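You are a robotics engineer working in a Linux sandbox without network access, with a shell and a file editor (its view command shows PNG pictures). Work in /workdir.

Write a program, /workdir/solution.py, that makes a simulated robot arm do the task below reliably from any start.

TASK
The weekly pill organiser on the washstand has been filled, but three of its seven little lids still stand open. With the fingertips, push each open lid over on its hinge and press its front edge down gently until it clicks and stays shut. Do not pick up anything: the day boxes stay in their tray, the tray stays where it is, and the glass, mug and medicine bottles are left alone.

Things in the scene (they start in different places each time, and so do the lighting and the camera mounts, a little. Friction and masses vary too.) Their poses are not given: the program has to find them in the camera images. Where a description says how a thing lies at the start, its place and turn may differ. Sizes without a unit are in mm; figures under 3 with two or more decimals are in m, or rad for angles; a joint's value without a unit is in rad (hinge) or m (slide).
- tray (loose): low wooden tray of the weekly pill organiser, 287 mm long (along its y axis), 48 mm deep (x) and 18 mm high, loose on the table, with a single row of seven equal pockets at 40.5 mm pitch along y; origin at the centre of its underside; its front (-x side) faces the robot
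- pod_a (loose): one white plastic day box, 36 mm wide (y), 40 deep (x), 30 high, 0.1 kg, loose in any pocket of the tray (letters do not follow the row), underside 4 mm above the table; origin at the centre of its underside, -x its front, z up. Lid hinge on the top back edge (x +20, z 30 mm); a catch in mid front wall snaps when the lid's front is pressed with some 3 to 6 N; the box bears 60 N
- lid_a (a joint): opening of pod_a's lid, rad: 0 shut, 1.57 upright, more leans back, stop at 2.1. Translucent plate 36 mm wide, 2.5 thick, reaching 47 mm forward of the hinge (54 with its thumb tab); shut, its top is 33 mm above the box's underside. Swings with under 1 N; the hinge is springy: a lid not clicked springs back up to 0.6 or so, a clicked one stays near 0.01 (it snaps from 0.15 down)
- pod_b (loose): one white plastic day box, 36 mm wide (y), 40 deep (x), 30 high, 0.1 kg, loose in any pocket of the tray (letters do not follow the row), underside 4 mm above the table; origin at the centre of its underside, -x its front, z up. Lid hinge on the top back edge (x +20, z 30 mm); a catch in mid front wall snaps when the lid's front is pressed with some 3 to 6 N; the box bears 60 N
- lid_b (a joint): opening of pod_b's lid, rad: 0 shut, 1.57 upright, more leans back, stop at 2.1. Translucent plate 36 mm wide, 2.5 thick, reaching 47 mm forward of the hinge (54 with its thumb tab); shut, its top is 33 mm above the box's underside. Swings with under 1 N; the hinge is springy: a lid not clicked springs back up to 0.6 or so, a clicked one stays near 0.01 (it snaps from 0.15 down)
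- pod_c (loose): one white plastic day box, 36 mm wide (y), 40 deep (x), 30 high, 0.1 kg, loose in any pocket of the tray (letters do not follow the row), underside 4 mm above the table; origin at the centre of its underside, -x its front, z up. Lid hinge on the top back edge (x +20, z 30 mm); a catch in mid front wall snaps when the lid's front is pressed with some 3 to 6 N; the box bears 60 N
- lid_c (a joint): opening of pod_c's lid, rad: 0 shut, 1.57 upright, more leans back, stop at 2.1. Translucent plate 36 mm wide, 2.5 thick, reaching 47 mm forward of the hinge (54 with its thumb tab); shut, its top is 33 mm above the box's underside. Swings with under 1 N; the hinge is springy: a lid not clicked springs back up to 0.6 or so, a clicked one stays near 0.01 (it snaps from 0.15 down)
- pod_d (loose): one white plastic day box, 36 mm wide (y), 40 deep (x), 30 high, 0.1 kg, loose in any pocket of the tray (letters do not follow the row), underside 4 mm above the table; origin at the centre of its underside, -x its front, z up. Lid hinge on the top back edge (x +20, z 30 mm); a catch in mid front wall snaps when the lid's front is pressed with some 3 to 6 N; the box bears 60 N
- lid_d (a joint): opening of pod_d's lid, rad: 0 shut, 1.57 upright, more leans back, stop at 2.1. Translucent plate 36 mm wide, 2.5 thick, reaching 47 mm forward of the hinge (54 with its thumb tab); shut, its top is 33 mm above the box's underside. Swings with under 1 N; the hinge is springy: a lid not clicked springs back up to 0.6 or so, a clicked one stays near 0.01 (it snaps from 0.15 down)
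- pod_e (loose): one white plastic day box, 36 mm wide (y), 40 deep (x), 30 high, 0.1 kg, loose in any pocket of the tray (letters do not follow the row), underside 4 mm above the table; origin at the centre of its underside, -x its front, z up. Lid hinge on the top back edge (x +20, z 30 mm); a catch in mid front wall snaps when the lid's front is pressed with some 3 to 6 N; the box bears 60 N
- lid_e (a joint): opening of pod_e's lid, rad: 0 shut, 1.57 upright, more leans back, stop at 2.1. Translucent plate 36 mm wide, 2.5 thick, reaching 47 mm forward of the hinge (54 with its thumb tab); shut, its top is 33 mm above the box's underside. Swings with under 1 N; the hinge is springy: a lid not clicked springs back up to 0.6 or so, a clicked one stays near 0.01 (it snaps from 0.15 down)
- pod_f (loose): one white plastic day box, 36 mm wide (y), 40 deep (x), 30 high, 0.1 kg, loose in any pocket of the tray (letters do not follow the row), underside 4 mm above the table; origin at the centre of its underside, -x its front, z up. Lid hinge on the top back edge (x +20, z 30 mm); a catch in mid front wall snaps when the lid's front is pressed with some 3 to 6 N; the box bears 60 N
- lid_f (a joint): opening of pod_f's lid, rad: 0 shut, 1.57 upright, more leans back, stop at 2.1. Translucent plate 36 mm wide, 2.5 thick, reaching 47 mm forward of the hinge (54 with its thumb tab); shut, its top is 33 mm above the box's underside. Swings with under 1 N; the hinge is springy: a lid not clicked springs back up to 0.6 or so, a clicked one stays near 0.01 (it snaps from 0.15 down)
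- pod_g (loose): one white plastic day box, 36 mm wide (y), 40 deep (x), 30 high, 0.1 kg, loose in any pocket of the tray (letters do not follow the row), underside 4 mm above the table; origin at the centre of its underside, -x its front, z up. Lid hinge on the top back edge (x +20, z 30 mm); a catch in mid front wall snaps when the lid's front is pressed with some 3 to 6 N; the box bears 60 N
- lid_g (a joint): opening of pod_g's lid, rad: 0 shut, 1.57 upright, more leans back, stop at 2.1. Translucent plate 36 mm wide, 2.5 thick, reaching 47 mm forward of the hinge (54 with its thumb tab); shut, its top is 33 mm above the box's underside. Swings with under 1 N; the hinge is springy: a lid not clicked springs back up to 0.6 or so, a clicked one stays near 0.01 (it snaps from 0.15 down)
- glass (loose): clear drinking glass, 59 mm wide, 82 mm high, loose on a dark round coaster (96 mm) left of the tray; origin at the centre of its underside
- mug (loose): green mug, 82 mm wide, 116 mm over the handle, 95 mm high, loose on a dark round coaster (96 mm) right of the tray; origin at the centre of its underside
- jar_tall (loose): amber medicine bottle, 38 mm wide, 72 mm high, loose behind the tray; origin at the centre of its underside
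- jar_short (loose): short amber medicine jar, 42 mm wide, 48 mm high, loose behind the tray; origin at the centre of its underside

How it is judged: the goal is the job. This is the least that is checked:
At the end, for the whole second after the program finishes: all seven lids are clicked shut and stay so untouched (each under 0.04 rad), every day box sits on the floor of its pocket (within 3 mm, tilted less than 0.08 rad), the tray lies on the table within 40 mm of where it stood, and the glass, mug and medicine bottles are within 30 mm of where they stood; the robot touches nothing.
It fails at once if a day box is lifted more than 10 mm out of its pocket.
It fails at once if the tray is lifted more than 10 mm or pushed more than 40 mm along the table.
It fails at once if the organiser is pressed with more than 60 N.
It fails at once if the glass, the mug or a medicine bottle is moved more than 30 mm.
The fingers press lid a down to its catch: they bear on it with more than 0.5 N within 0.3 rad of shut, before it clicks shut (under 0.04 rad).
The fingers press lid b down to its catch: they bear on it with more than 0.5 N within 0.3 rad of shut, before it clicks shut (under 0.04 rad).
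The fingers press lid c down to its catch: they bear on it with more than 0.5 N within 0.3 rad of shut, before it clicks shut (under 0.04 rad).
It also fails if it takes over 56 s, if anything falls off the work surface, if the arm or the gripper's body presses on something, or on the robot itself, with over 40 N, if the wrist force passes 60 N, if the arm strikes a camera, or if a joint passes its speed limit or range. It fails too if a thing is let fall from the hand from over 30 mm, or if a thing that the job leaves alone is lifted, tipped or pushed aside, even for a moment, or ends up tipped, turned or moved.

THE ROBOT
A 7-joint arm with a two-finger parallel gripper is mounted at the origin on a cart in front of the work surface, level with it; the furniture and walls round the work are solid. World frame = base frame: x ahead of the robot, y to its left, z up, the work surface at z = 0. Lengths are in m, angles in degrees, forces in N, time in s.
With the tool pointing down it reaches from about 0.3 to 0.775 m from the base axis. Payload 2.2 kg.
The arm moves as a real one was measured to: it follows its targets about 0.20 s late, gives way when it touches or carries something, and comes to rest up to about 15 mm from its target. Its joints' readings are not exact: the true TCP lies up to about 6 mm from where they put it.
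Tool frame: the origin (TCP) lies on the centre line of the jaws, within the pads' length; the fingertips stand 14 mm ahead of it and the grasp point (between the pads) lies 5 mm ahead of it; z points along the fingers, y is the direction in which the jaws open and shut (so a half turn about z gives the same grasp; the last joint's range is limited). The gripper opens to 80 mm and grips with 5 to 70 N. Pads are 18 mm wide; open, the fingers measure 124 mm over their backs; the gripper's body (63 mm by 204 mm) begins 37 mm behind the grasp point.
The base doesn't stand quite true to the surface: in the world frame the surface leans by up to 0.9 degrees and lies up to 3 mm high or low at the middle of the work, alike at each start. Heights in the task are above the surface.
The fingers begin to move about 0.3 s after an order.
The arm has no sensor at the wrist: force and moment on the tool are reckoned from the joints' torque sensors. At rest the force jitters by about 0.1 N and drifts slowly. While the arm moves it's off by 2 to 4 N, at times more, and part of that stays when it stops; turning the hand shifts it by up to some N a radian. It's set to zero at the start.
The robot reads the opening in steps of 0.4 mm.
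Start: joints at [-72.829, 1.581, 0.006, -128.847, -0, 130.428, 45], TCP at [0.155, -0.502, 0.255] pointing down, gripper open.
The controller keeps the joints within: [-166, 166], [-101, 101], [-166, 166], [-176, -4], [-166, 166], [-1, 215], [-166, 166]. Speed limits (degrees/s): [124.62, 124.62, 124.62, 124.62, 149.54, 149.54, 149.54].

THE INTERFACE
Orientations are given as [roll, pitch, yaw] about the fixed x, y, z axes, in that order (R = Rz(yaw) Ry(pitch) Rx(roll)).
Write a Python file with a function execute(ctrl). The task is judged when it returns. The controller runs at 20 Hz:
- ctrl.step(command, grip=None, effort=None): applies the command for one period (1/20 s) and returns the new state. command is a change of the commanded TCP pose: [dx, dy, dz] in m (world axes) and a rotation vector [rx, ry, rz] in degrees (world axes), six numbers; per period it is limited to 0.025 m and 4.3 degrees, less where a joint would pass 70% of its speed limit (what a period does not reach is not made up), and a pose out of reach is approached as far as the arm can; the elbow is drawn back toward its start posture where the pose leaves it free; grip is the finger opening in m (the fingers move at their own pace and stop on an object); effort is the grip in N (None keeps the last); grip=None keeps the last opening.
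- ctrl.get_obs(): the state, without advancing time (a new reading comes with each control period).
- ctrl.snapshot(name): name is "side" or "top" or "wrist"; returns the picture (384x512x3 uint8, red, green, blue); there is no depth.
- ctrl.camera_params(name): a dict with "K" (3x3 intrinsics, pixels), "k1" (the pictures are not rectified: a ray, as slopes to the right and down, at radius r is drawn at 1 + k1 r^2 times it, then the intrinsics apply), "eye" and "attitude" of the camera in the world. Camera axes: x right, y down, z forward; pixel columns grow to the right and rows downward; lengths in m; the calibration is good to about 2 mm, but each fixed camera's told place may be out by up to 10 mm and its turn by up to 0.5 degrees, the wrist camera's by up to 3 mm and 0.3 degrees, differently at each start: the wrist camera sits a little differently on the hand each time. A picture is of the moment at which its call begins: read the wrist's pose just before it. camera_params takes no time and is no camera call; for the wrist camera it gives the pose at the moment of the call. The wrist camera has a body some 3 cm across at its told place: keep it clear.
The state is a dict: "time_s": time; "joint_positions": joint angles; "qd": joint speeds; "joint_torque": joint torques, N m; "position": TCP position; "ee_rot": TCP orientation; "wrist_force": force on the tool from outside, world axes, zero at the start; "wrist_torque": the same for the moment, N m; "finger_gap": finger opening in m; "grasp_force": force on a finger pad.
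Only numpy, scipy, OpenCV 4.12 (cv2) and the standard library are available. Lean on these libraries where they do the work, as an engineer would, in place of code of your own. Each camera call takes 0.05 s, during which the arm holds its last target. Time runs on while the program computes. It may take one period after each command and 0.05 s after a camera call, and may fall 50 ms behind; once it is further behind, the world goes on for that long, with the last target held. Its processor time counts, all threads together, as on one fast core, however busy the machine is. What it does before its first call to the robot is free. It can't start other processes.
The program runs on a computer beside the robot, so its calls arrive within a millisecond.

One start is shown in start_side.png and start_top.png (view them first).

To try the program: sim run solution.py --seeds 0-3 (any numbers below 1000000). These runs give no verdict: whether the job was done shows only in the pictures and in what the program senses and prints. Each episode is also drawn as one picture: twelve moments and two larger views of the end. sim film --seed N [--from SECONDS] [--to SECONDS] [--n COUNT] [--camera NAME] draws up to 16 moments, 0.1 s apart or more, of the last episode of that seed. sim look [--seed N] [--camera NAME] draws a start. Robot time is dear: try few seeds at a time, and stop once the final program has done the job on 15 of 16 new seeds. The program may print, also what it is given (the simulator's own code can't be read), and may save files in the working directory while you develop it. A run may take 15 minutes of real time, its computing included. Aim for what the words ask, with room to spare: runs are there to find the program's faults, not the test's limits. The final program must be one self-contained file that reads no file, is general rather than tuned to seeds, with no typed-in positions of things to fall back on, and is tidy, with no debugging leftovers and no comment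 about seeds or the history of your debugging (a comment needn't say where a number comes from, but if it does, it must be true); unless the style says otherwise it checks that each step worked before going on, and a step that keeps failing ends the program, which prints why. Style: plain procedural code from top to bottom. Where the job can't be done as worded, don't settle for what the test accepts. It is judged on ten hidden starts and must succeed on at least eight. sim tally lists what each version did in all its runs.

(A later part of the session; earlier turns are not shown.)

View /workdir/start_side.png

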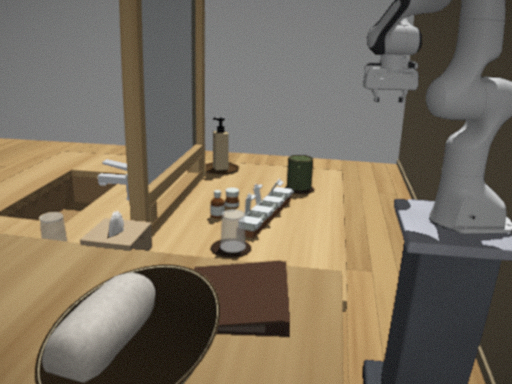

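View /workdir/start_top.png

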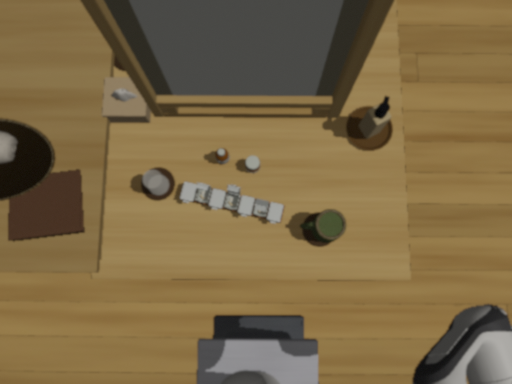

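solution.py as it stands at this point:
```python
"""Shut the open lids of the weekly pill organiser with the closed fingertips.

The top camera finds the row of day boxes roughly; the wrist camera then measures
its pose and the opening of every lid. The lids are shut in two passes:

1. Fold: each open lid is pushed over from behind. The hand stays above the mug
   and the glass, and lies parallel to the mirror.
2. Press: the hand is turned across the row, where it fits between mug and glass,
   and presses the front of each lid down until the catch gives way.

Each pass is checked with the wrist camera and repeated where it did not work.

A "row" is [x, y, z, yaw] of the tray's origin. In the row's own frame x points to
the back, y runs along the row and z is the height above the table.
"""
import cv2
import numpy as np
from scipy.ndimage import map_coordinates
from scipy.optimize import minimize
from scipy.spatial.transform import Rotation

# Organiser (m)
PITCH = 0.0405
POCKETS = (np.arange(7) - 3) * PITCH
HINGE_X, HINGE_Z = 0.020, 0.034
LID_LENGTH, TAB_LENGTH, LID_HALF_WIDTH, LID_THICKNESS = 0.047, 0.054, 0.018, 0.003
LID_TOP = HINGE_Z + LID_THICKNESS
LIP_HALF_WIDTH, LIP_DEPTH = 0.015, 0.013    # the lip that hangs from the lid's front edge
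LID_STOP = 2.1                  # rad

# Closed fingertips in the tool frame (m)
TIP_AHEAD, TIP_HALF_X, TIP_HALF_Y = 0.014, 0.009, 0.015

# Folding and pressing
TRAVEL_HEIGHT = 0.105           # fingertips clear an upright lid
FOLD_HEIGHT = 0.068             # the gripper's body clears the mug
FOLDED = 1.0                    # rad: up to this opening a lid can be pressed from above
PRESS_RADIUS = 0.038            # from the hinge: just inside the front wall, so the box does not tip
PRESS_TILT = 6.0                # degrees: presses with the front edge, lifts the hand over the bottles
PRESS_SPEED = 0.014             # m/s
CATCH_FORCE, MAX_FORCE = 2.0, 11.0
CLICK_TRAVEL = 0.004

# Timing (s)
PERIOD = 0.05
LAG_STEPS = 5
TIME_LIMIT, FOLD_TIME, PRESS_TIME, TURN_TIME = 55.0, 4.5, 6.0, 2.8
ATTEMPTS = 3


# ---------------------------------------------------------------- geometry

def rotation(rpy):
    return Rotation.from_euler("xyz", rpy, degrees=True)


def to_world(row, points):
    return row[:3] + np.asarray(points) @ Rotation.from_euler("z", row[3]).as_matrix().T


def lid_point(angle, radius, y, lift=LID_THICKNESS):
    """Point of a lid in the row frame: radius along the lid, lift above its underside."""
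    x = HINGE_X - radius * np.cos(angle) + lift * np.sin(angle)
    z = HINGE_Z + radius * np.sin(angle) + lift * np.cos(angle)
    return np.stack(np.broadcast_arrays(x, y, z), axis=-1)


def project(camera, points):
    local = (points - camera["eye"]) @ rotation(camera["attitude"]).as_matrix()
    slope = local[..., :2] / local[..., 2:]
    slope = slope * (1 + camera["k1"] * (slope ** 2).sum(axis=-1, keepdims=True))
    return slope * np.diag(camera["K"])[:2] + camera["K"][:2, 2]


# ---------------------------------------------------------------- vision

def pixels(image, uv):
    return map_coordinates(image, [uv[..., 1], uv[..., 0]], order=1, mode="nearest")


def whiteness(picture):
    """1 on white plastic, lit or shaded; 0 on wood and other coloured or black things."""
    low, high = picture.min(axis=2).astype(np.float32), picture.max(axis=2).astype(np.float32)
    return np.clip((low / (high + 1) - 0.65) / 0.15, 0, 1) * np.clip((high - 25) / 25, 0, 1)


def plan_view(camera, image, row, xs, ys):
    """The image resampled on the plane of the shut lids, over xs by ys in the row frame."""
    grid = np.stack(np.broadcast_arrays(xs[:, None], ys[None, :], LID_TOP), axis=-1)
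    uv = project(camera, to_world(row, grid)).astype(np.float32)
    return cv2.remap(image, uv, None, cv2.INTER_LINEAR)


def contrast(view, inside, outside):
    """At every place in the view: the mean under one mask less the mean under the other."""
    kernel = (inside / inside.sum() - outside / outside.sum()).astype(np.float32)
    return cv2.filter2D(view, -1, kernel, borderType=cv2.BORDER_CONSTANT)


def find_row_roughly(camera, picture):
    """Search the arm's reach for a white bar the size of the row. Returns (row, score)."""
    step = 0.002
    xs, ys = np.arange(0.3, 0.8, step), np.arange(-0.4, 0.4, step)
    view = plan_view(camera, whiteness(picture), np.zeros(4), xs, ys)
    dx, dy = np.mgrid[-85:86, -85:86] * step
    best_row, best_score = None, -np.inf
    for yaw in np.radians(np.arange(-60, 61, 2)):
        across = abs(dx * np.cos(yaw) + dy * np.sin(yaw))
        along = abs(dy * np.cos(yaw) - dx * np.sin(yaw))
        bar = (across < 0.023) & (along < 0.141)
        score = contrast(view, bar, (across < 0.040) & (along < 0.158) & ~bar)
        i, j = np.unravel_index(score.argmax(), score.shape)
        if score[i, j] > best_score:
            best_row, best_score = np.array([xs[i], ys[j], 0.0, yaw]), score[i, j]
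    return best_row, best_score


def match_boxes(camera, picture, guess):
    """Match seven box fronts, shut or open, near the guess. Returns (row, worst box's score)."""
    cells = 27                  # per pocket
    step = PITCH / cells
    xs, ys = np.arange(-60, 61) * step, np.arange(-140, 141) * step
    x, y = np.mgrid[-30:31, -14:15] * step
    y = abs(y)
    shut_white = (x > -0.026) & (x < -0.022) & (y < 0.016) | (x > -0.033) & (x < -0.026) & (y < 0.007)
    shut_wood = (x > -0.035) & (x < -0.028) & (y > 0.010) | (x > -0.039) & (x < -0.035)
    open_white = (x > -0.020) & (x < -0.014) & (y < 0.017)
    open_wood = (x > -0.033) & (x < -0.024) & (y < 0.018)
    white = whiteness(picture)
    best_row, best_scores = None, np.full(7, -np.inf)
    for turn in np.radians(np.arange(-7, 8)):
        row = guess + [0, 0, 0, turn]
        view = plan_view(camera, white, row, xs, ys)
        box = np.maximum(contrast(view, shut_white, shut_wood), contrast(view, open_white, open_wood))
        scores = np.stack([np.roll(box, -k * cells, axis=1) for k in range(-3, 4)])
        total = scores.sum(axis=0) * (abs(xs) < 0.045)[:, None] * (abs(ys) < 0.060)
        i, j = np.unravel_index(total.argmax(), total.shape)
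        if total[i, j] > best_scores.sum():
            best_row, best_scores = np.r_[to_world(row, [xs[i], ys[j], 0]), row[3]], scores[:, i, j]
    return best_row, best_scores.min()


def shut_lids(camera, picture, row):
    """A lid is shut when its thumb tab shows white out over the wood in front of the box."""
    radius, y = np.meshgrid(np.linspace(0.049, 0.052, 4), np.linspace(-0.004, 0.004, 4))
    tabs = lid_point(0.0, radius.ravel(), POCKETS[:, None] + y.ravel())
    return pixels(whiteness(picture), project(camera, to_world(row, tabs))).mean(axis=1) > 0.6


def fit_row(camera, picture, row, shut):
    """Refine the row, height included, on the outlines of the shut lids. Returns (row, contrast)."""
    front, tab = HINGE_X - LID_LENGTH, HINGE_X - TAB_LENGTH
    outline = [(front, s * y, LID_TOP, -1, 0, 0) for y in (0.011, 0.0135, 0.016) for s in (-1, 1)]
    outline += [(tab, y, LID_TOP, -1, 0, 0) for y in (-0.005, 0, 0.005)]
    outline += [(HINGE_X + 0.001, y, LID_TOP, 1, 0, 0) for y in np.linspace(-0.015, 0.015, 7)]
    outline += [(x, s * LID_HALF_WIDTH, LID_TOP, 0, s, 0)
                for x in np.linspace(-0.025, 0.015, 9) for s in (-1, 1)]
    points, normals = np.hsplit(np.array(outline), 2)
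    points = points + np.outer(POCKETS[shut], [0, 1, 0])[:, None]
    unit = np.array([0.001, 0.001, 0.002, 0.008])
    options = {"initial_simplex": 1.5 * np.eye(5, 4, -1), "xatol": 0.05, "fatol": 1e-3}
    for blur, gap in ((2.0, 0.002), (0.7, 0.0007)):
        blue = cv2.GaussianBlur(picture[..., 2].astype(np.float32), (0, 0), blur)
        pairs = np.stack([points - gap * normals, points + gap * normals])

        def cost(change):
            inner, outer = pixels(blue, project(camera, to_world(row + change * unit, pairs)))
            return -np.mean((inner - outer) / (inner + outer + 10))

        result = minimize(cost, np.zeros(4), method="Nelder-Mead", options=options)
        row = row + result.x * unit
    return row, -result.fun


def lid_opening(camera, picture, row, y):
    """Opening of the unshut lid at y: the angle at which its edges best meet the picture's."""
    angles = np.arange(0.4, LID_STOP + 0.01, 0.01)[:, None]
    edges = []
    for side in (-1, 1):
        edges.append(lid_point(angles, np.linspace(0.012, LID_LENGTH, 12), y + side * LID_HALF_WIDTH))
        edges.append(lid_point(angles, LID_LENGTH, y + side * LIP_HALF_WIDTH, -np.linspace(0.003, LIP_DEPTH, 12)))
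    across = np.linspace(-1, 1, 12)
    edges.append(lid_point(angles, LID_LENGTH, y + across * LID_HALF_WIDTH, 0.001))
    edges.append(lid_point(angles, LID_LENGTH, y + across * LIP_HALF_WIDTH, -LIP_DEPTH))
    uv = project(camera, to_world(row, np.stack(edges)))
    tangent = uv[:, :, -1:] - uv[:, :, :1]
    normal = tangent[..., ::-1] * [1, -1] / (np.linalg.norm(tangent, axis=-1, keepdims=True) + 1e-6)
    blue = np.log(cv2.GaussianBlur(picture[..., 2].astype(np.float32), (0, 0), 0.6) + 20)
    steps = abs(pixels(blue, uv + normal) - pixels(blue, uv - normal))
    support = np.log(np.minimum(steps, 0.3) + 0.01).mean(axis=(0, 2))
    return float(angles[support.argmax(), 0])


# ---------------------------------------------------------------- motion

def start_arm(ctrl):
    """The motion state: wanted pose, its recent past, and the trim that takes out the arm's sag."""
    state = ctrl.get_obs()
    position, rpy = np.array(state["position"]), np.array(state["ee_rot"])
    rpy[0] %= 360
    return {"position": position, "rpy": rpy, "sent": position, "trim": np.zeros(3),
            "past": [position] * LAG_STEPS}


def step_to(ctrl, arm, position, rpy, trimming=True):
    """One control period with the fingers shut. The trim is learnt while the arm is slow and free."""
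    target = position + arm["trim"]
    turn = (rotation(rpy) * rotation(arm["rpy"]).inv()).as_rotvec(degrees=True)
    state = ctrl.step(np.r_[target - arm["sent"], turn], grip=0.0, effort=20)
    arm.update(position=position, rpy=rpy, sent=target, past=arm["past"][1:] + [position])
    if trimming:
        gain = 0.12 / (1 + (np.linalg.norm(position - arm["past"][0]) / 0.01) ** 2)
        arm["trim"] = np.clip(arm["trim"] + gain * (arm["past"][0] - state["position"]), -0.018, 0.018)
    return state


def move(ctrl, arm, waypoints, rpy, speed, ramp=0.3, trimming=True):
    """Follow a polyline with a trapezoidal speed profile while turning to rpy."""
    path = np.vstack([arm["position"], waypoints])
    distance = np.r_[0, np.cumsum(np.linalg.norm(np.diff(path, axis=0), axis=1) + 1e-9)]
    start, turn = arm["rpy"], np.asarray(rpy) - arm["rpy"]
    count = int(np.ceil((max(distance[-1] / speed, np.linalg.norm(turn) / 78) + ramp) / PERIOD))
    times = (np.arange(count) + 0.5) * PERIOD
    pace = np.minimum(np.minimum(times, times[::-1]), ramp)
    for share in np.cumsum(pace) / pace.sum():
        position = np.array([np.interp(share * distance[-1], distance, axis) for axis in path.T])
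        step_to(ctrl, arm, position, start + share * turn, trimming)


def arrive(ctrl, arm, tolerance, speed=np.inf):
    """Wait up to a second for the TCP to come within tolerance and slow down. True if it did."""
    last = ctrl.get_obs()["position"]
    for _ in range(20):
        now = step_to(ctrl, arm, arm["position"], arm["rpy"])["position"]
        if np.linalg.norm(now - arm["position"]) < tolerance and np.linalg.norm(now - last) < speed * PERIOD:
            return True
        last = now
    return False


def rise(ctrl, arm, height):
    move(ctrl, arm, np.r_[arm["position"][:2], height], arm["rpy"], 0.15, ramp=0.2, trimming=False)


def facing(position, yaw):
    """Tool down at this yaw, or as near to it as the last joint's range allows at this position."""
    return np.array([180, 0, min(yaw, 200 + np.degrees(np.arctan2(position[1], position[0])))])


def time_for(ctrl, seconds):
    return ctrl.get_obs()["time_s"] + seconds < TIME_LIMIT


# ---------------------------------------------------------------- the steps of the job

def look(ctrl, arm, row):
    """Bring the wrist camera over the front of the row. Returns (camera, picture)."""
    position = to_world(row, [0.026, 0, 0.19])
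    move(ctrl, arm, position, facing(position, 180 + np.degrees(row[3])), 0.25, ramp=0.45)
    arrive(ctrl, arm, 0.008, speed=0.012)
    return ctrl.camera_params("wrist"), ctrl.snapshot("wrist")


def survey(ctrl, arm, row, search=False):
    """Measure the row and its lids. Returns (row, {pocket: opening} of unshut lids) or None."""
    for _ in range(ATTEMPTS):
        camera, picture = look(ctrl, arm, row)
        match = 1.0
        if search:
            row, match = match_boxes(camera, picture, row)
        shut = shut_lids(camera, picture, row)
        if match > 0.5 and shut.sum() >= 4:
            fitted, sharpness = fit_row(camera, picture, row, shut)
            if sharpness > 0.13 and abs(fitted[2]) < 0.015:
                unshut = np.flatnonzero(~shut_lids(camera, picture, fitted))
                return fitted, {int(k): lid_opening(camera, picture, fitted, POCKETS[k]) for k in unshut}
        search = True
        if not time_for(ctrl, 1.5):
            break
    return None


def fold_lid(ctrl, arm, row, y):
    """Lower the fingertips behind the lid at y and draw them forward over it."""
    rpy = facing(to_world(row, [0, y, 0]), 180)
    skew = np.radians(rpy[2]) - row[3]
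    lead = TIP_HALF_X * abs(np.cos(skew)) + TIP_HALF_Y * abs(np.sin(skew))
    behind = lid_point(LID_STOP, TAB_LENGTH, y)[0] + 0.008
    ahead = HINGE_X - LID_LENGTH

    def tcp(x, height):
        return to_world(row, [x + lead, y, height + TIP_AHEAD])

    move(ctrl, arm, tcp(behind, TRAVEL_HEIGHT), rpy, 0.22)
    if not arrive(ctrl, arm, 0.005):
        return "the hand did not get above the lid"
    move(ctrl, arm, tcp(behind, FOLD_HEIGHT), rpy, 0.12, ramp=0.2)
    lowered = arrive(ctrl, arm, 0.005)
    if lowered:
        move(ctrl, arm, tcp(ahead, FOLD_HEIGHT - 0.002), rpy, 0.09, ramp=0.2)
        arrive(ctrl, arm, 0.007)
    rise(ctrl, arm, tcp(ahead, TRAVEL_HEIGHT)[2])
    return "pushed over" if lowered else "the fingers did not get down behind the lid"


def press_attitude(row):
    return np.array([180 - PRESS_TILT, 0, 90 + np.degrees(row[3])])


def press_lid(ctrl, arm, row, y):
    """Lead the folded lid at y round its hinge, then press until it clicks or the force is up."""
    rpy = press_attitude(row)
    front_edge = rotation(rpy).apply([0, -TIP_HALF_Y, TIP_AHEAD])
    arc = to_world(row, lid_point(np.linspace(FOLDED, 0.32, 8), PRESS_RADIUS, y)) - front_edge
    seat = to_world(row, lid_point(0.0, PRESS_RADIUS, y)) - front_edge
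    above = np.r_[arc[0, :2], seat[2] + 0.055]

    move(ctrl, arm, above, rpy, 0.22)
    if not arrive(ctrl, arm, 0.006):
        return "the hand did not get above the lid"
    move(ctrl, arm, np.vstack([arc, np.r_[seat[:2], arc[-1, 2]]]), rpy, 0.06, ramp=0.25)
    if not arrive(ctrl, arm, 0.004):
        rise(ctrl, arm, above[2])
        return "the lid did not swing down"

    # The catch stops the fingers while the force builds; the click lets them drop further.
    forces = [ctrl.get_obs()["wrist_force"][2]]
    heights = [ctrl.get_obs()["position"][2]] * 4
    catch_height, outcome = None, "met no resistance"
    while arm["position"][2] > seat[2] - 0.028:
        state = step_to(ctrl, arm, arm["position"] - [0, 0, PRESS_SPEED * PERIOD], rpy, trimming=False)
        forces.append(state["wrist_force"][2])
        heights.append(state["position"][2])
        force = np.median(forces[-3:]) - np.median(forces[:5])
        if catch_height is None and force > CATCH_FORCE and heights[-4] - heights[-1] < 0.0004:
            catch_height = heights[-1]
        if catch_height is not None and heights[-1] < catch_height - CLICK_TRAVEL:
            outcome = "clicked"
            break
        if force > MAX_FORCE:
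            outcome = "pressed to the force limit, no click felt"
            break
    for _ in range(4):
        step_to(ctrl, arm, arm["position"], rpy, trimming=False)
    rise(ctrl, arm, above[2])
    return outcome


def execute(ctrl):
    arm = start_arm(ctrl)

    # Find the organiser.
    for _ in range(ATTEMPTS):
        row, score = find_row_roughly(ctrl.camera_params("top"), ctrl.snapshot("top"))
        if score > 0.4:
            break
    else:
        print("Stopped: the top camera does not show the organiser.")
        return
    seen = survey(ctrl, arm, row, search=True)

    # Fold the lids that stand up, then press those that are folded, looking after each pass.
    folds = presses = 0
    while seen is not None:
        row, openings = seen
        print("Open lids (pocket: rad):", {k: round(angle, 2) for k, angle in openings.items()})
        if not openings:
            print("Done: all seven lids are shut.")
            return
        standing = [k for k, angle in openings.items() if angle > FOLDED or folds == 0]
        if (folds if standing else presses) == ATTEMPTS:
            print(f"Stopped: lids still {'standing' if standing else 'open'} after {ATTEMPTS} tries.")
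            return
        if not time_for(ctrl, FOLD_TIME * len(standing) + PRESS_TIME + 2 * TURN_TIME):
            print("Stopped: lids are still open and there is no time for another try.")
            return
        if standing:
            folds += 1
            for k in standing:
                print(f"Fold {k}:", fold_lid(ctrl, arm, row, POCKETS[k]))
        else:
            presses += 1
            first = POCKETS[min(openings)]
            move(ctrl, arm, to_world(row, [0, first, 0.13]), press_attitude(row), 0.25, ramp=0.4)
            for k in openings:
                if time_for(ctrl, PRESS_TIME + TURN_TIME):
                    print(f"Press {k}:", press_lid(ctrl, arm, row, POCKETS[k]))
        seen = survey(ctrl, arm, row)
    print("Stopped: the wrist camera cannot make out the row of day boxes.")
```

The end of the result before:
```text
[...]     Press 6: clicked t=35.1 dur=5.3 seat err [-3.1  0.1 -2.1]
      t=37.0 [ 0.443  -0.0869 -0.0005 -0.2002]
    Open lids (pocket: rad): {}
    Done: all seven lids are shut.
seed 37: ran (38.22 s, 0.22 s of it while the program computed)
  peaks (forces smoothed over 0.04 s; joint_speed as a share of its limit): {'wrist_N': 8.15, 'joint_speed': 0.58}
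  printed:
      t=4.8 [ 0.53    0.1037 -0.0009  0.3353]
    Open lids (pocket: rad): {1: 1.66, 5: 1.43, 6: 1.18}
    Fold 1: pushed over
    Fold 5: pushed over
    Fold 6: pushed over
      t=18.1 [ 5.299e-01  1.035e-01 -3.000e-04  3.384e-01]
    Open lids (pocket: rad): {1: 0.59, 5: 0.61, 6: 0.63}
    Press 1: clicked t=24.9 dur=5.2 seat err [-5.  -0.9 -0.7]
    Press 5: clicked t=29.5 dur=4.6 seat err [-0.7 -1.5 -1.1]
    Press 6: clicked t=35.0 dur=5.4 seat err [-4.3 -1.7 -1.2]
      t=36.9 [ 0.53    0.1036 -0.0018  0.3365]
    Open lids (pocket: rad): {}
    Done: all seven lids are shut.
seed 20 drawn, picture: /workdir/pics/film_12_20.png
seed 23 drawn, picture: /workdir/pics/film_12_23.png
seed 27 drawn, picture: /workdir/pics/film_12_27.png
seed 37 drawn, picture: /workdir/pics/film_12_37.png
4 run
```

```bash
cd /workdir; cat > v7.py <<'E'
import pickle,glob,sys
import numpy as np,cv2
import solution as S
np.set_printoptions(precision=1,suppress=True,linewidth=200)
T=[]
for f in sorted(glob.glob('d/r_*')):
    L,sh,M=pickle.load(open(f,'rb'))
    T.append(np.hstack([s[2][150:,130:400] for s,m in zip(sh[1:],M) if m[0]=='press'][:3]))
    print(f,'q7',L[:,13].min())
cv2.imwrite('m.png',cv2.resize(np.vstack(T),None,fx=1.5,fy=1.5)[...,::-1])
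if len(sys.argv)>1:
  L,sh,M=pickle.load(open(sys.argv[1],'rb')); row=M[0][1][0]
  R=S.Rotation.from_euler('z',row[3]).as_matrix()
  for a,b,off in ((8,13,[0,0,.014]),(24,30.3,[0,-.015,.014])):
    s=L[(L[:,0]>a)&(L[:,0]<b)][::2]
    P=(s[:,1:4]+S.rotation(s[:,14:17]).apply(off)-row[:3])@R
    print(np.c_[s[:,0],P*1e3,s[:,4:7]])
E
python3 v7.py d/r_532*
```

View /workdir/m.png

```text
d/r_443_-087.pkl q7 -153.73362223357117
d/r_530_0103.pkl q7 -141.3190791748787
d/r_532_-054.pkl q7 -135.5565542618944
d/r_581_-041.pkl q7 -147.76311469749533
[[  8.   -5.2  42.6 108.2  -7.7  -6.9  -0.2]
 [  8.1  -0.8  43.3 110.3  -9.4  -6.9   0.2]
 [  8.2  10.4  47.4 114.2  -8.7  -6.3   0.4]
 [  8.3  26.3  54.  117.6  -8.6  -7.3   0.2]
 [  8.4  42.6  61.2 118.7  -7.1  -7.3  -0.6]
 [  8.5  55.5  67.  117.1  -5.5  -6.7  -0.2]
 [  8.6  63.2  71.  113.8  -6.3  -6.3   0.5]
 [  8.7  66.9  73.9 110.2  -7.1  -5.7   0.6]
 [  8.8  69.2  76.6 107.6  -7.3  -5.7   0.2]
 [  8.9  71.1  79.  105.8  -7.5  -6.2  -0. ]
 [  9.   72.7  80.8 104.7  -7.6  -6.4  -0.3]
 [  9.1  74.   82.  103.7  -7.6  -6.5   0. ]
 [  9.2  74.4  82.1 100.8  -7.2  -6.8   0.4]
 [  9.3  73.5  81.2  94.6  -7.   -7.2   0.9]
 [  9.4  72.4  80.2  85.6  -7.1  -8.1   1.1]
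 [  9.5  71.9  79.9  76.1  -8.   -7.3   0.7]
 [  9.6  71.9  79.8  69.3  -8.2  -7.9   0.9]
 [  9.7  72.4  80.2  66.4  -8.7  -7.8   0.9]
 [  9.8  72.3  80.9  66.1  -8.6  -8.2   1.5]
 [  9.9  71.   83.2  66.1  -8.4  -9.    1. ]
 [ 10.   67.3  86.1  64.4  -6.5  -8.   -0.2]
 [ 10.1  60.7  88.4  61.4  -5.7  -7.6  -0.2]
 [ 10.2  52.4  89.7  58.9  -4.6  -7.6   0.5]
 [ 10.3  43.6  90.   58.   -4.6  -9.   -1. ]
 [ 10.4  34.5  89.9  58.1  -5.2  -7.4  -1.2]
 [ 10.5  25.2  89.5  58.8  -5.3  -7.8   0. ]
 [ 10.6  15.8  89.   59.5  -5.9  -8.5  -0.2]
 [ 10.7   6.9  88.4  60.2  -6.8  -8.   -0. ]
 [ 10.8   0.3  87.3  61.1  -6.3  -8.4  -1. ]
 [ 10.9  -3.7  85.9  62.3  -5.9  -8.1  -0.4]
 [ 11.   -5.9  84.   63.6  -5.   -7.8  -0.5]
 [ 11.1  -7.6  82.1  64.7  -5.2  -8.1  -1. ]
 [ 11.2  -8.8  80.8  66.2  -5.6  -8.   -0.7]
 [ 11.3  -8.8  80.7  70.   -7.   -8.4  -1.3]
 [ 11.4  -7.5  81.8  77.8  -7.5  -7.1  -1. ]
 [ 11.5  -6.5  82.6  88.9  -6.4  -7.7  -0. ]
 [ 11.6  -6.1  83.   99.4  -6.6  -7.7   0.3]
 [ 11.7  -6.   82.9 105.9  -6.3  -7.4  -0.1]
 [ 11.8  -5.1  82.7 108.2  -6.4  -7.   -0.8]
 [ 11.9  -0.7  83.2 110.3  -8.8  -6.7   0.2]
 [ 12.   10.2  87.5 114.1  -8.3  -7.3   0.2]
 [ 12.1  25.6  94.7 117.4  -8.   -5.9   0.6]
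 [ 12.2  41.3 102.5 118.5  -8.1  -7.4  -0.2]
 [ 12.3  53.7 108.8 116.9  -7.5  -7.3  -0.1]
 [ 12.4  61.3 113.  113.6  -7.   -7.    0.2]
 [ 12.5  65.3 115.6 110.1  -6.9  -6.2  -0.3]
 [ 12.6  68.2 117.8 107.5  -6.   -6.1  -0.7]
 [ 12.7  70.7 119.7 105.8  -6.5  -6.2  -0.7]
 [ 12.8  72.8 121.2 104.8  -7.1  -6.1  -1. ]
 [ 12.9  74.4 122.3 103.8  -7.6  -6.   -0.7]]
[[ 24.  -17.5  42.6  59.6 -12.    3.1  -2. ]
 [ 24.1 -15.9  44.   74.2 -12.3   2.9  -0.6]
 [ 24.2 -15.1  44.7  86.5 -11.4   4.5  -0.4]
 [ 24.3 -15.4  44.7  93.1 -11.8   4.4  -1.2]
 [ 24.4 -16.1  45.7  94.8 -11.8   4.   -2.3]
 [ 24.5 -16.9  49.8  95.9 -12.2   2.9  -2. ]
 [ 24.6 -14.9  58.1  98.5 -12.8   2.9  -1.4]
 [ 24.7 -11.2  66.7 100.3 -11.4   2.9   0.2]
 [ 24.8  -8.1  72.3 100.2 -12.7   4.3   0.1]
 [ 24.9  -5.7  74.8  98.5 -12.9   4.1   0.7]
 [ 25.   -3.6  76.4  96.2 -12.6   4.1   0.8]
 [ 25.1  -1.6  77.9  94.1 -13.    3.9   1.1]
 [ 25.2   0.2  79.4  92.4 -12.1   3.4   0.5]
 [ 25.3   1.5  80.7  91.1 -12.3   3.2   0.6]
 [ 25.4   2.1  81.4  89.3 -12.3   3.1   1.4]
 [ 25.5   2.   81.5  86.3 -12.3   3.6   1.8]
 [ 25.6   1.2  81.   81.7 -12.3   3.4   1.6]
 [ 25.7   0.4  80.3  76.4 -12.3   3.9   1.8]
 [ 25.8  -0.4  80.1  70.9 -13.1   3.3   1.9]
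 [ 25.9  -2.   80.6  66.  -11.4   3.1   2.1]
 [ 26.   -3.6  81.9  61.9 -12.5   3.1   1.5]
 [ 26.1  -5.7  83.1  57.6 -12.5   1.8   1.4]
 [ 26.2  -8.4  83.8  53.2 -13.8   2.5   1.6]
 [ 26.3 -11.1  83.9  49.8 -12.9   2.3   0.2]
 [ 26.4 -12.8  84.   48.4 -12.5   1.6   0.2]
 [ 26.5 -13.5  83.9  47.9 -12.8   2.    0.8]
 [ 26.6 -14.1  83.8  47.4 -12.5   2.4   0.7]
 [ 26.7 -14.7  83.5  46.8 -12.7   2.4   0.5]
 [ 26.8 -15.4  83.3  46.2 -12.7   2.7   0.4]
 [ 26.9 -16.1  83.   45.6 -12.5   3.    0.2]
 [ 27.  -16.6  82.8  45.2 -12.9   3.5  -0.1]
 [ 27.1 -17.   82.6  45.2 -12.9   3.6   0.3]
 [ 27.2 -17.5  82.2  45.5 -13.1   3.3  -0.4]
 [ 27.3 -18.1  81.7  46.1 -12.9   3.6  -0.7]
 [ 27.4 -18.5  81.4  46.7 -12.9   3.5  -0.8]
 [ 27.5 -18.8  81.2  46.6 -12.5   3.7  -0.8]
 [ 27.6 -18.9  81.1  46.4 -12.7   3.7  -0.7]
 [ 27.7 -19.2  80.9  46.1 -12.8   3.9  -0.5]
 [ 27.8 -19.6  80.6  45.7 -12.6   3.7  -0.1]
 [ 27.9 -20.   80.2  45.3 -12.7   3.7  -0.3]
 [ 28.  -20.3  79.9  44.9 -12.5   3.4  -0.4]
 [ 28.1 -20.7  79.7  44.5 -12.8   3.6  -0.6]
 [ 28.2 -21.1  79.4  44.1 -12.3   3.4  -0.4]
 [ 28.3 -21.3  79.2  43.3 -12.2   3.8  -0.2]
 [ 28.4 -21.5  79.2  42.3 -12.7   3.4   1.9]
 [ 28.5 -21.6  79.3  42.2 -13.6   3.1   2.8]
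 [ 28.6 -21.6  79.3  42.2 -13.7   3.1   3. ]
 [ 28.7 -21.6  79.3  42.1 -13.7   3.    3.2]
 [ 28.8 -21.6  79.2  41.7 -13.8   3.3   3. ]
 [ 28.9 -21.9  79.2  40.5 -13.5   3.6   2.3]
 [ 29.  -22.4  79.2  38.  -12.5   3.9   0.5]
 [ 29.1 -23.   78.8  34.8 -15.9   4.5  12.2]
 [ 29.2 -22.8  79.1  35.2 -13.4   3.8   4.9]
 [ 29.4 -22.8  79.1  35.2 -13.6   3.8   5.1]
 [ 29.5 -22.8  79.1  35.2 -13.6   3.8   4.5]
 [ 29.6 -22.5  79.3  35.8 -12.3   3.7  -0.8]
 [ 29.7 -21.4  80.4  38.9 -11.8   3.2  -2.6]
 [ 29.8 -19.5  82.1  47.2 -11.5   3.7  -3.2]
 [ 29.9 -17.8  83.6  59.8 -12.3   3.5  -2.2]
 [ 30.  -16.2  84.9  74.4 -14.2   3.9  -1.7]
 [ 30.1 -15.4  85.5  86.5 -13.4   3.5  -1.4]
 [ 30.2 -15.5  85.5  93.  -13.3   3.3  -1.1]
 [ 30.3 -16.   86.3  94.6 -12.9   3.2  -2. ]]
```

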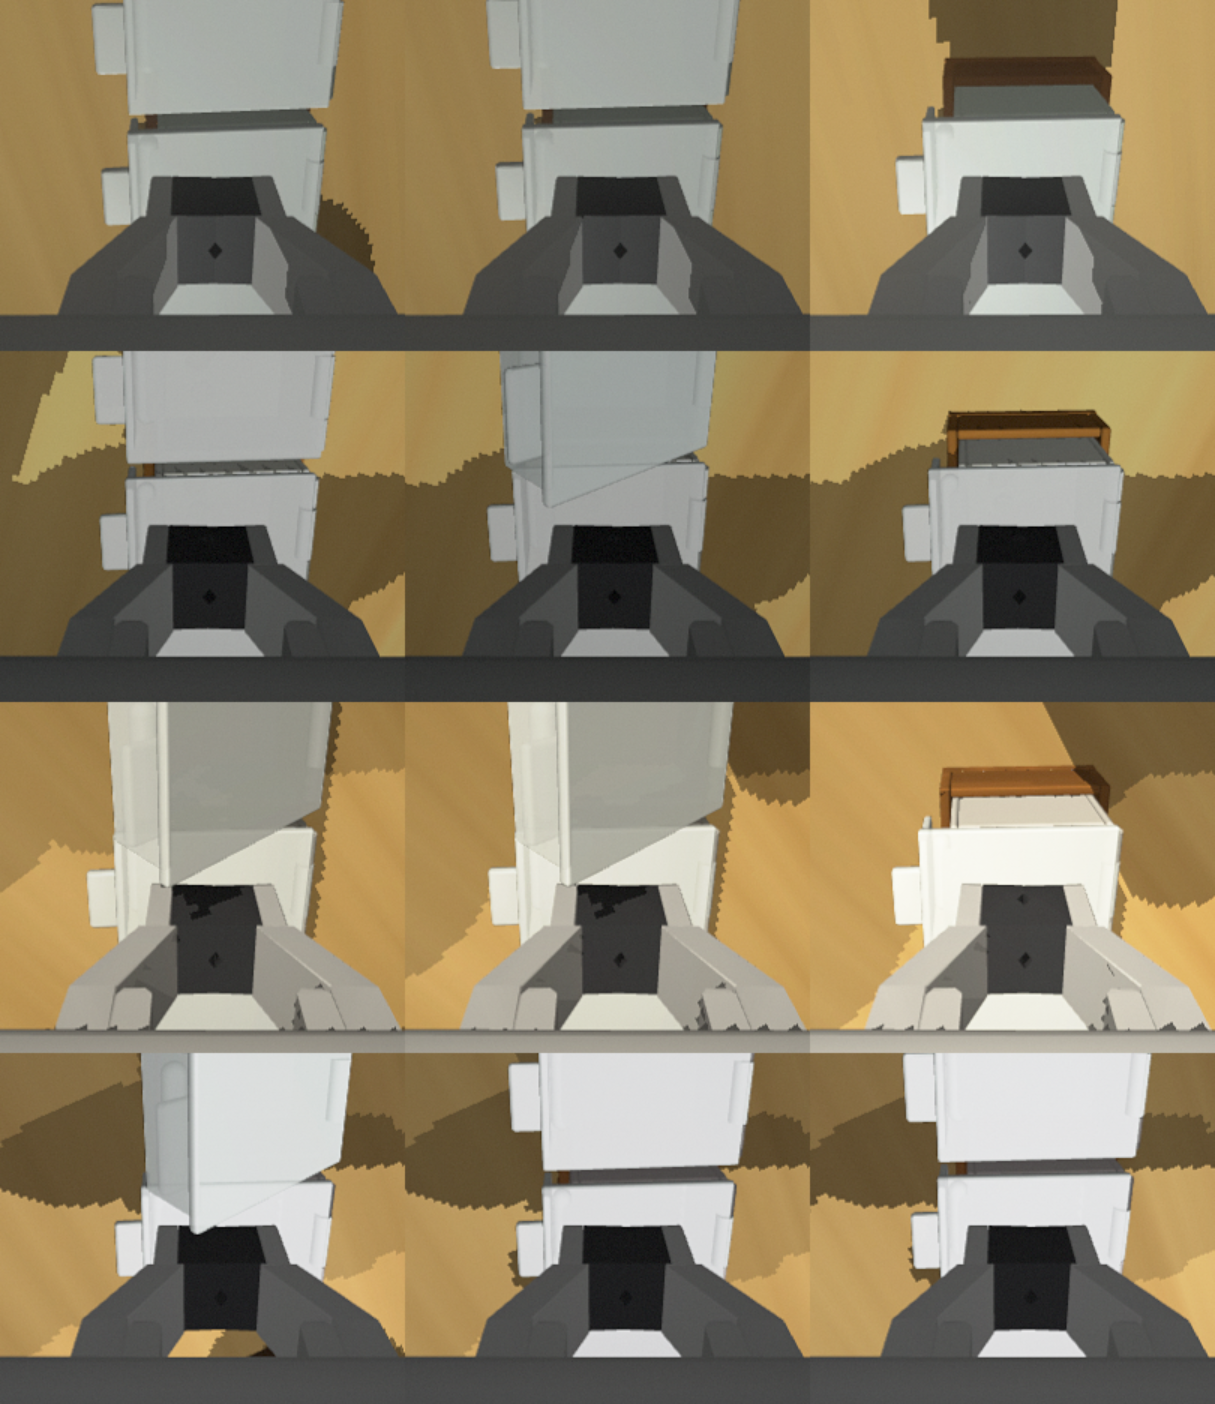

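```bash
cd /workdir; python3 - <<'E'
s=open('solution.py').read()
def rep(a,b):
    global s
    assert a in s,a
    s=s.replace(a,b)
rep('''"""The motion state: wanted pose, its recent past, and the trim that takes out the arm's sag."""''','''"""The motion state: wanted pose, its recent past, last target sent, and the feedback terms."""''')
rep('''"sent": position, "trim": np.zeros(3),
            "past": [position] * LAG_STEPS}''','''"past": [position] * LAG_STEPS, "sent": position,
            "error": np.zeros(3), "trim": np.zeros(3)}''')
a=s.index('def step_to'); b=s.index('def move')
s=s[:a]+'''def step_to(ctrl, arm, position, rpy, feedback=ALL_AXES):
    """One control period with the fingers shut, correcting the arm's sag and joint friction.

    The error is taken against the path as it was one lag ago. On axes without feedback the
    correction is held, so that the arm stays soft there.
    """
    target = position + ERROR_GAIN * arm["error"] + arm["trim"]
    turn = (rotation(rpy) * rotation(arm["rpy"]).inv()).as_rotvec(degrees=True)
    state = ctrl.step(np.r_[target - arm["sent"], turn], grip=0.0, effort=20)
    arm.update(position=position, rpy=rpy, sent=target, past=arm["past"][1:] + [position])
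    error = np.clip(arm["past"][0] - state["position"], -0.01, 0.01)
    trim_gain = TRIM_GAIN / (1 + (np.linalg.norm(position - arm["past"][0]) / 0.012) ** 2)
    arm["error"] = np.where(feedback, (arm["error"] + error) / 2, arm["error"])
    arm["trim"] = np.clip(arm["trim"] + trim_gain * error * feedback, -0.015, 0.015)
    return state


'''+s[b:]
rep("ramp=0.3, trimming=True","ramp=0.3, feedback=ALL_AXES")
rep("start + share * turn, trimming)","start + share * turn, feedback)")
rep("ramp=0.2, trimming=False","ramp=0.2, feedback=SIDEWAYS")
rep("""        state = step_to(ctrl, arm, arm["position"] - [0, 0, PRESS_SPEED * PERIOD], rpy, trimming=False)
""","""        feedback = SIDEWAYS if catch_height is None else NO_AXES
        state = step_to(ctrl, arm, arm["position"] - [0, 0, PRESS_SPEED * PERIOD], rpy, feedback)
""")
rep("rpy, trimming=False)","rpy, NO_AXES)")
rep("""# Timing (s)
PERIOD = 0.05
LAG_STEPS = 5
""","""# Position feedback
LAG_STEPS = 5
ERROR_GAIN, TRIM_GAIN = 1.0, 0.12
ALL_AXES, SIDEWAYS, NO_AXES = (1, 1, 1), (1, 1, 0), (0, 0, 0)

# Timing (s)
PERIOD = 0.05
""")
rep("FOLD_HEIGHT = 0.068             # the gripper's body clears the mug\n","FOLD_HEIGHT = 0.069             # the gripper's body clears the mug and the glass\nFOLD_TILT = 3.5                 # degrees: lifts the hand's right end, as the mug is the taller\n")
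rep("rpy = facing(to_world(row, [0, y, 0]), 180)","rpy = facing(to_world(row, [0, y, 0]), 180) + [FOLD_TILT, 0, 0]")
rep("tcp(ahead, FOLD_HEIGHT - 0.002), rpy, 0.09, ramp=0.2)","tcp(ahead, FOLD_HEIGHT), rpy, 0.075, ramp=0.3)")
open('solution.py','w').write(s)
E
rm d/r_*; cat solution.py wrap.txt > dev.py; sim run dev.py --seeds 23,3; python3 v7.py d/r_532*
```

```text
seed 23: ran (35.4 s, 0.2 s of it while the program computed)
  peaks (forces smoothed over 0.04 s; joint_speed as a share of its limit): {'wrist_N': 9.93, 'joint_speed': 0.58}
  printed:
      t=3.8 [ 0.5323 -0.0548  0.0015 -0.6655]
    Open lids (pocket: rad): {4: 1.0, 5: 1.38, 6: 1.1}
    Fold 4: pushed over
    Fold 5: pushed over
    Fold 6: pushed over
      t=16.9 [ 0.5325 -0.0545  0.0018 -0.6652]
    Open lids (pocket: rad): {4: 0.67, 5: 0.74, 6: 0.74}
    Press 4: clicked t=23.0 dur=4.4 seat err [-1.6  0.7 -3. ]
    Press 5: clicked t=27.5 dur=4.4 seat err [-2.2  0.3 -2.5]
    Press 6: clicked t=32.0 dur=4.4 seat err [-1.9  0.4 -2.1]
      t=34.1 [ 0.5326 -0.0545  0.0027 -0.6674]
    Open lids (pocket: rad): {}
    Done: all seven lids are shut.
seed 3: ran (35.58 s, 0.18 s of it while the program computed)
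  peaks (forces smoothed over 0.04 s; joint_speed as a share of its limit): {'wrist_N': 8.6, 'joint_speed': 0.46}
  printed:
      t=4.8 [0.572  0.06   0.0009 0.3977]
    Open lids (pocket: rad): {0: 1.64, 1: 1.16, 3: 1.61}
    Fold 0: pushed over
    Fold 1: pushed over
    Fold 3: pushed over
      t=17.2 [0.5721 0.0602 0.0011 0.4003]
    Open lids (pocket: rad): {0: 0.7, 1: 0.69, 3: 0.68}
    Press 0: clicked t=23.9 dur=5.0 seat err [-2.6 -0.3 -1.2]
    Press 1: clicked t=28.0 dur=4.1 seat err [-1.8 -0.4 -1.5]
    Press 3: clicked t=32.4 dur=4.4 seat err [-2.6 -0.8 -1.9]
      t=34.3 [0.5721 0.0599 0.0021 0.401 ]
    Open lids (pocket: rad): {}
    Done: all seven lids are shut.
seed 3 drawn, picture: /workdir/pics/film_14_3.png
seed 23 drawn, picture: /workdir/pics/film_14_23.png
2 run
d/r_532_-054.pkl q7 -132.18871043028525
d/r_571_0060.pkl q7 -148.56371997474
[[  8.1  -6.4  42.  104.3  -7.2  -7.8   0.9]
 [  8.2  -7.   41.8 108.8  -7.3  -7.5   0.9]
 [  8.2  -5.4  41.8 109.9  -8.5  -7.4   0.3]
 [  8.3   2.3  43.9 111.4 -10.   -7.    0.7]
 [  8.4  17.9  50.3 113.4  -7.9  -6.7   0.1]
 [  8.6  37.9  59.8 114.5  -6.6  -7.1   1.2]
 [  8.7  55.7  69.  112.5  -7.8  -6.3   1.8]
 [  8.8  67.5  75.5 107.7  -6.8  -5.9   0.7]
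 [  8.8  73.2  78.9 102.8  -7.7  -6.   -0.8]
 [  8.9  75.1  80.2 100.7  -7.7  -6.5  -0.3]
 [  9.1  75.4  80.5 101.   -7.9  -6.5   0.3]
 [  9.2  75.2  80.4 100.6  -8.   -6.5   0.3]
 [  9.2  74.1  79.9  97.3  -7.   -6.9   0.8]
 [  9.3  72.2  78.6  89.2  -7.8  -6.8   1.6]
 [  9.4  70.8  77.6  78.1  -6.8  -8.2   1.2]
 [  9.6  69.8  76.8  68.1  -7.6  -6.9   0.9]
 [  9.7  70.4  76.9  63.1  -9.   -7.8   0.8]
 [  9.8  73.4  78.8  64.5  -9.5  -7.6   0.5]
 [  9.8  77.6  82.   68.8  -8.5  -7.4   0.6]
 [  9.9  79.2  83.8  71.3  -9.1  -7.9  -0.1]
 [ 10.1  77.7  84.1  70.5  -6.9  -8.1   0.3]
 [ 10.2  72.4  82.9  67.4  -5.8  -7.9   0.8]
 [ 10.2  65.2  81.8  64.4  -5.   -8.    0.8]
 [ 10.3  58.   81.5  63.8  -5.1  -8.8  -0.4]
 [ 10.4  51.4  82.2  66.1  -4.9  -7.4  -1. ]
 [ 10.6  44.5  82.9  69.2  -5.8  -8.6   0.5]
 [ 10.7  36.9  83.1  71.   -6.   -7.8   0.9]
 [ 10.8  28.4  82.6  70.2  -7.3  -7.9   0.9]
 [ 10.8  20.2  81.8  67.9  -5.8  -9.3  -0.2]
 [ 10.9  12.5  81.3  65.9  -5.3  -7.8  -0.9]
 [ 11.1   5.8  81.2  65.7  -5.   -8.5  -0.6]
 [ 11.2   0.   81.4  67.3  -5.6  -8.9  -0.4]
 [ 11.2  -4.8  81.7  69.6  -5.8  -8.6   1. ]
 [ 11.3  -8.3  81.4  71.3  -6.   -8.7   1.1]
 [ 11.4 -10.5  80.4  72.   -6.3  -8.2   0.1]
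 [ 11.6 -10.5  80.2  74.9  -6.9  -8.2   0.3]
 [ 11.7  -8.1  81.2  82.8  -7.   -7.8  -0.3]
 [ 11.8  -6.4  81.9  93.5  -6.7  -7.2  -0.5]
 [ 11.8  -5.9  82.3 102.7  -6.1  -7.1   0.5]
 [ 11.9  -6.   82.3 107.9  -6.9  -7.    0.9]
 [ 12.1  -4.5  82.4 110.   -7.4  -6.8   0.2]
 [ 12.2   2.1  84.5 112.1  -9.5  -6.9   0.8]
 [ 12.2  16.3  91.1 114.5  -9.5  -7.   -0.4]
 [ 12.3  35.5 100.8 115.4  -8.   -6.2   0.4]
 [ 12.4  53.7 109.4 112.9  -5.9  -6.8   1. ]
 [ 12.6  66.4 114.8 107.8  -6.   -7.2  -0.5]
 [ 12.7  72.9 118.  102.8  -5.6  -7.   -0.4]
 [ 12.8  75.4 119.9 101.1  -6.4  -6.2  -0.6]
 [ 12.8  76.4 120.6 102.6  -6.8  -6.3  -0.7]
 [ 12.9  76.6 120.8 102.8  -7.   -6.3  -0.9]]
[[ 24.1   3.9  83.3  87.1 -11.2   2.3   0.8]
 [ 24.1   3.7  83.   86.8 -11.2   2.4   0.5]
 [ 24.2   2.5  82.   85.5 -10.5   3.3   0.8]
 [ 24.4   0.8  80.5  81.6 -10.6   3.3   0. ]
 [ 24.4  -0.6  79.3  75.1 -11.2   3.3  -0.7]
 [ 24.6  -2.4  79.1  67.1 -10.9   2.9  -0.3]
 [ 24.6  -4.7  79.9  59.8 -11.    2.4  -0.2]
 [ 24.8  -7.4  80.9  54.7 -11.1   2.3   0.7]
 [ 24.9 -10.7  81.6  52.1 -11.6   2.8   0.9]
 [ 24.9 -13.6  82.4  50.5 -11.3   2.8   0.9]
 [ 25.1 -16.   82.6  49.1 -10.8   3.1   1.2]
 [ 25.1 -17.3  82.1  47.9 -11.    3.2   1.2]
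 [ 25.2 -18.1  81.4  47.  -10.4   2.9   0.7]
 [ 25.4 -18.6  81.   46.5 -10.4   2.9   1.1]
 [ 25.4 -18.6  81.   46.4 -10.3   3.    1.2]
 [ 25.6 -18.6  81.   46.3 -10.5   3.1   1.5]
 [ 25.6 -18.7  81.   45.9 -10.6   3.3   1.7]
 [ 25.8 -18.9  80.8  44.9 -11.2   3.6   1.9]
 [ 25.9 -19.   80.6  43.5 -11.6   3.4   2.1]
 [ 25.9 -19.2  80.5  42.  -11.9   4.2   5.2]
 [ 26.1 -19.3  80.6  41.8 -12.8   3.4   5.6]
 [ 26.1 -19.3  80.6  41.9 -12.8   3.3   5.5]
 [ 26.2 -19.3  80.6  41.8 -13.3   3.4   6.3]
 [ 26.4 -19.3  80.6  41.6 -13.1   3.4   6.2]
 [ 26.4 -19.3  80.6  40.8 -12.8   3.3   5.2]
 [ 26.6 -19.7  80.6  38.6 -12.3   3.9   3.5]
 [ 26.6 -20.2  80.1  35.  -13.5   4.4  11.9]
 [ 26.8 -19.8  80.5  35.3 -14.3   3.4   6.6]
 [ 26.9 -19.8  80.5  35.3 -14.2   3.6   6.4]
 [ 27.  -19.8  80.5  35.3 -14.4   3.6   6.4]
 [ 27.1 -19.6  80.6  35.5 -13.9   3.9   3.5]
 [ 27.2 -18.8  81.4  37.1 -13.3   3.6  -0.5]
 [ 27.3 -17.   83.2  42.9 -12.4   3.7  -1.2]
 [ 27.4 -15.2  84.8  54.1 -13.3   3.4  -2.2]
 [ 27.5 -13.5  86.3  68.6 -11.9   3.9  -1.1]
 [ 27.6 -13.   86.8  81.3 -12.8   4.3  -1.9]
 [ 27.7 -14.2  85.8  88.9 -13.1   4.4  -1.5]
 [ 27.8 -14.8  85.7  93.7 -13.1   3.8  -0.6]
 [ 27.9 -14.8  88.7  96.3 -13.7   2.9  -1.8]
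 [ 28.  -12.9  96.7  98.4 -13.9   2.1  -1.3]
 [ 28.1  -8.8 107.5  98.8 -14.3   3.8  -1.7]
 [ 28.2  -4.  117.   96.7 -12.5   3.5  -1.2]
 [ 28.3   0.4 122.6  92.6 -11.7   3.7  -0.7]
 [ 28.4   3.  124.8  88.8 -11.    3.3  -1.3]
 [ 28.5   3.  124.7  87.  -11.8   3.1  -1. ]
 [ 28.6   3.1 124.5  86.9 -11.7   3.4  -0.8]
 [ 28.7   2.7 123.8  86.3 -11.3   3.1  -0.7]
 [ 28.8   1.5 122.3  84.  -11.4   2.9  -1. ]
 [ 28.9  -0.2 120.7  78.8 -11.8   3.4   0.4]
 [ 29.   -1.4 119.6  71.2 -12.5   3.5  -0.5]
 [ 29.1  -2.9 119.   63.3 -11.6   3.8  -0.1]
 [ 29.2  -5.2 119.8  56.9 -11.    3.5  -0.6]
 [ 29.3  -8.8 121.5  53.1 -10.6   3.4   0.9]
 [ 29.4 -12.7 123.2  51.3 -11.4   3.    1.3]
 [ 29.5 -15.9 124.4  49.8 -10.8   3.7  -0. ]
 [ 29.6 -17.5 124.1  48.4 -10.5   3.6   0.6]
 [ 29.7 -18.4 123.2  47.2 -10.    3.4   0.1]
 [ 29.8 -19.1 122.5  46.3  -9.9   3.8   0.1]
 [ 29.9 -19.3 122.1  45.9 -10.1   4.    0.3]
 [ 30.  -19.3 122.1  45.9 -10.4   4.    0.3]
 [ 30.1 -19.3 122.1  45.9 -10.5   4.    0.6]
 [ 30.2 -19.3 122.   45.4 -10.8   4.2   0.6]]
```

```bash
cd /workdir; cat > id.py <<'E'
import pickle,numpy as np
from scipy.optimize import least_squares
from scipy.signal import lfilter
L=pickle.load(open('d/b00.pkl','rb'))['log']; L=L[L[:,0]>6]
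def sim(p,u): return lfilter(p[2:],[1,p[0],p[1]],u-u[0])+u[0]
Ps=[]
for ax in range(3):
    u,y=L[:,4+ax],L[:,7+ax]
    r=least_squares(lambda p:np.diff(sim(p,u)-y),[-1.2,.4,0,.1,.1,0]); p=r.x; Ps.append(p)
    print(ax,p.round(3),np.round(sim(p,np.r_[0,np.ones(16)])[1:],2))
p=Ps[2].copy(); p[2:]*=(1+p[0]+p[1])/p[2:].sum()
def loop(K,I,lag,f,ref,dist):
    u=[0]*4;y=[0]*2;past=[0]*lag;e=t=0;out=[]
    for r,d in zip(ref,dist):
        u=[r+K*e+t+d]+u[:3]; y=[np.dot(p[2:],u)-p[0]*y[0]-p[1]*y[1],y[0]]; past=past[1:]+[r]
        er=np.clip(past[0]-y[0],-10,10); e=f*e+(1-f)*er; t+=I/(1+((r-past[0])/12)**2)*er; out.append(y[0])
    return np.array(out)
v=np.r_[np.minimum(np.minimum(np.arange(10)+.5,9.5-np.arange(10)),4),np.zeros(40)]; ref=36*np.cumsum(v)/v.sum()
for K,I,lag,f in [(1,.12,5,.5),(1,.12,5,0),(.6,.12,5,0),(.6,.1,6,0),(.6,.08,5,0),(.7,.1,6,0),(.4,.1,5,0),(.4,.1,6,0)]:
    a=loop(K,I,lag,f,ref,0*ref); b=loop(K,I,lag,f,0*ref,0*ref+9)
    print(K,I,lag,f,'overshoot %.1f'%(a.max()-36),np.round(b[2:30:2],1))
E
python3 id.py
```

```text
0 [-1.693  0.761 -0.185  0.507 -0.441  0.173] [-0.19  0.01  0.04  0.11  0.21  0.33  0.45  0.57  0.68  0.77  0.84  0.89
  0.92  0.94  0.94  0.94]
1 [-1.461  0.597  0.228 -0.281  0.158  0.037] [0.23 0.28 0.38 0.53 0.69 0.84 0.95 1.04 1.09 1.11 1.12 1.12 1.11 1.09
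 1.08 1.07]
2 [-1.235  0.458 -0.118  0.284 -0.28   0.324] [-0.12  0.02 -0.03  0.16  0.42  0.66  0.83  0.93  0.98  1.    0.99  0.98
  0.96  0.95  0.94  0.94]
1 0.12 5 0.5 overshoot 6.1 [-0.3  4.3  8.6  9.3  5.6 -0.2 -4.3 -4.   0.3  5.5  7.8  5.5  0.1 -4.8]
1 0.12 5 0 overshoot 5.7 [-0.2  4.5  8.7  8.7  3.7 -2.  -3.7 -0.1  5.1  7.2  4.1 -1.5 -4.8 -3. ]
0.6 0.12 5 0 overshoot 4.5 [-0.2  4.3  8.5  9.   5.9  1.7 -0.9 -0.8  1.   2.6  2.8  1.8  0.3 -0.6]
0.6 0.1 6 0 overshoot 0.7 [-0.2  4.3  8.4  9.   6.   2.1 -0.1  0.2  1.8  3.   3.   1.8  0.6 -0. ]
0.6 0.08 5 0 overshoot 4.2 [-0.2  4.3  8.4  9.   6.1  2.6  0.7  1.1  2.6  3.5  3.3  2.1  1.   0.6]
0.7 0.1 6 0 overshoot 0.8 [-0.2  4.4  8.5  8.9  5.5  1.2 -0.8  0.1  2.4  3.9  3.4  1.6 -0.1 -0.5]
0.4 0.1 5 0 overshoot 3.6 [-0.3  4.2  8.3  9.2  7.   3.9  1.5  0.7  1.   1.6  1.8  1.6  1.1  0.6]
0.4 0.1 6 0 overshoot 0.7 [-0.3  4.2  8.3  9.2  7.   3.9  1.5  0.7  1.   1.6  1.8  1.6  1.1  0.6]
scipy/optimize/_lsq/trf.py:527: RuntimeWarning: overflow encountered in dot
  cost_new = 0.5 * np.dot(f_new, f_new)
```

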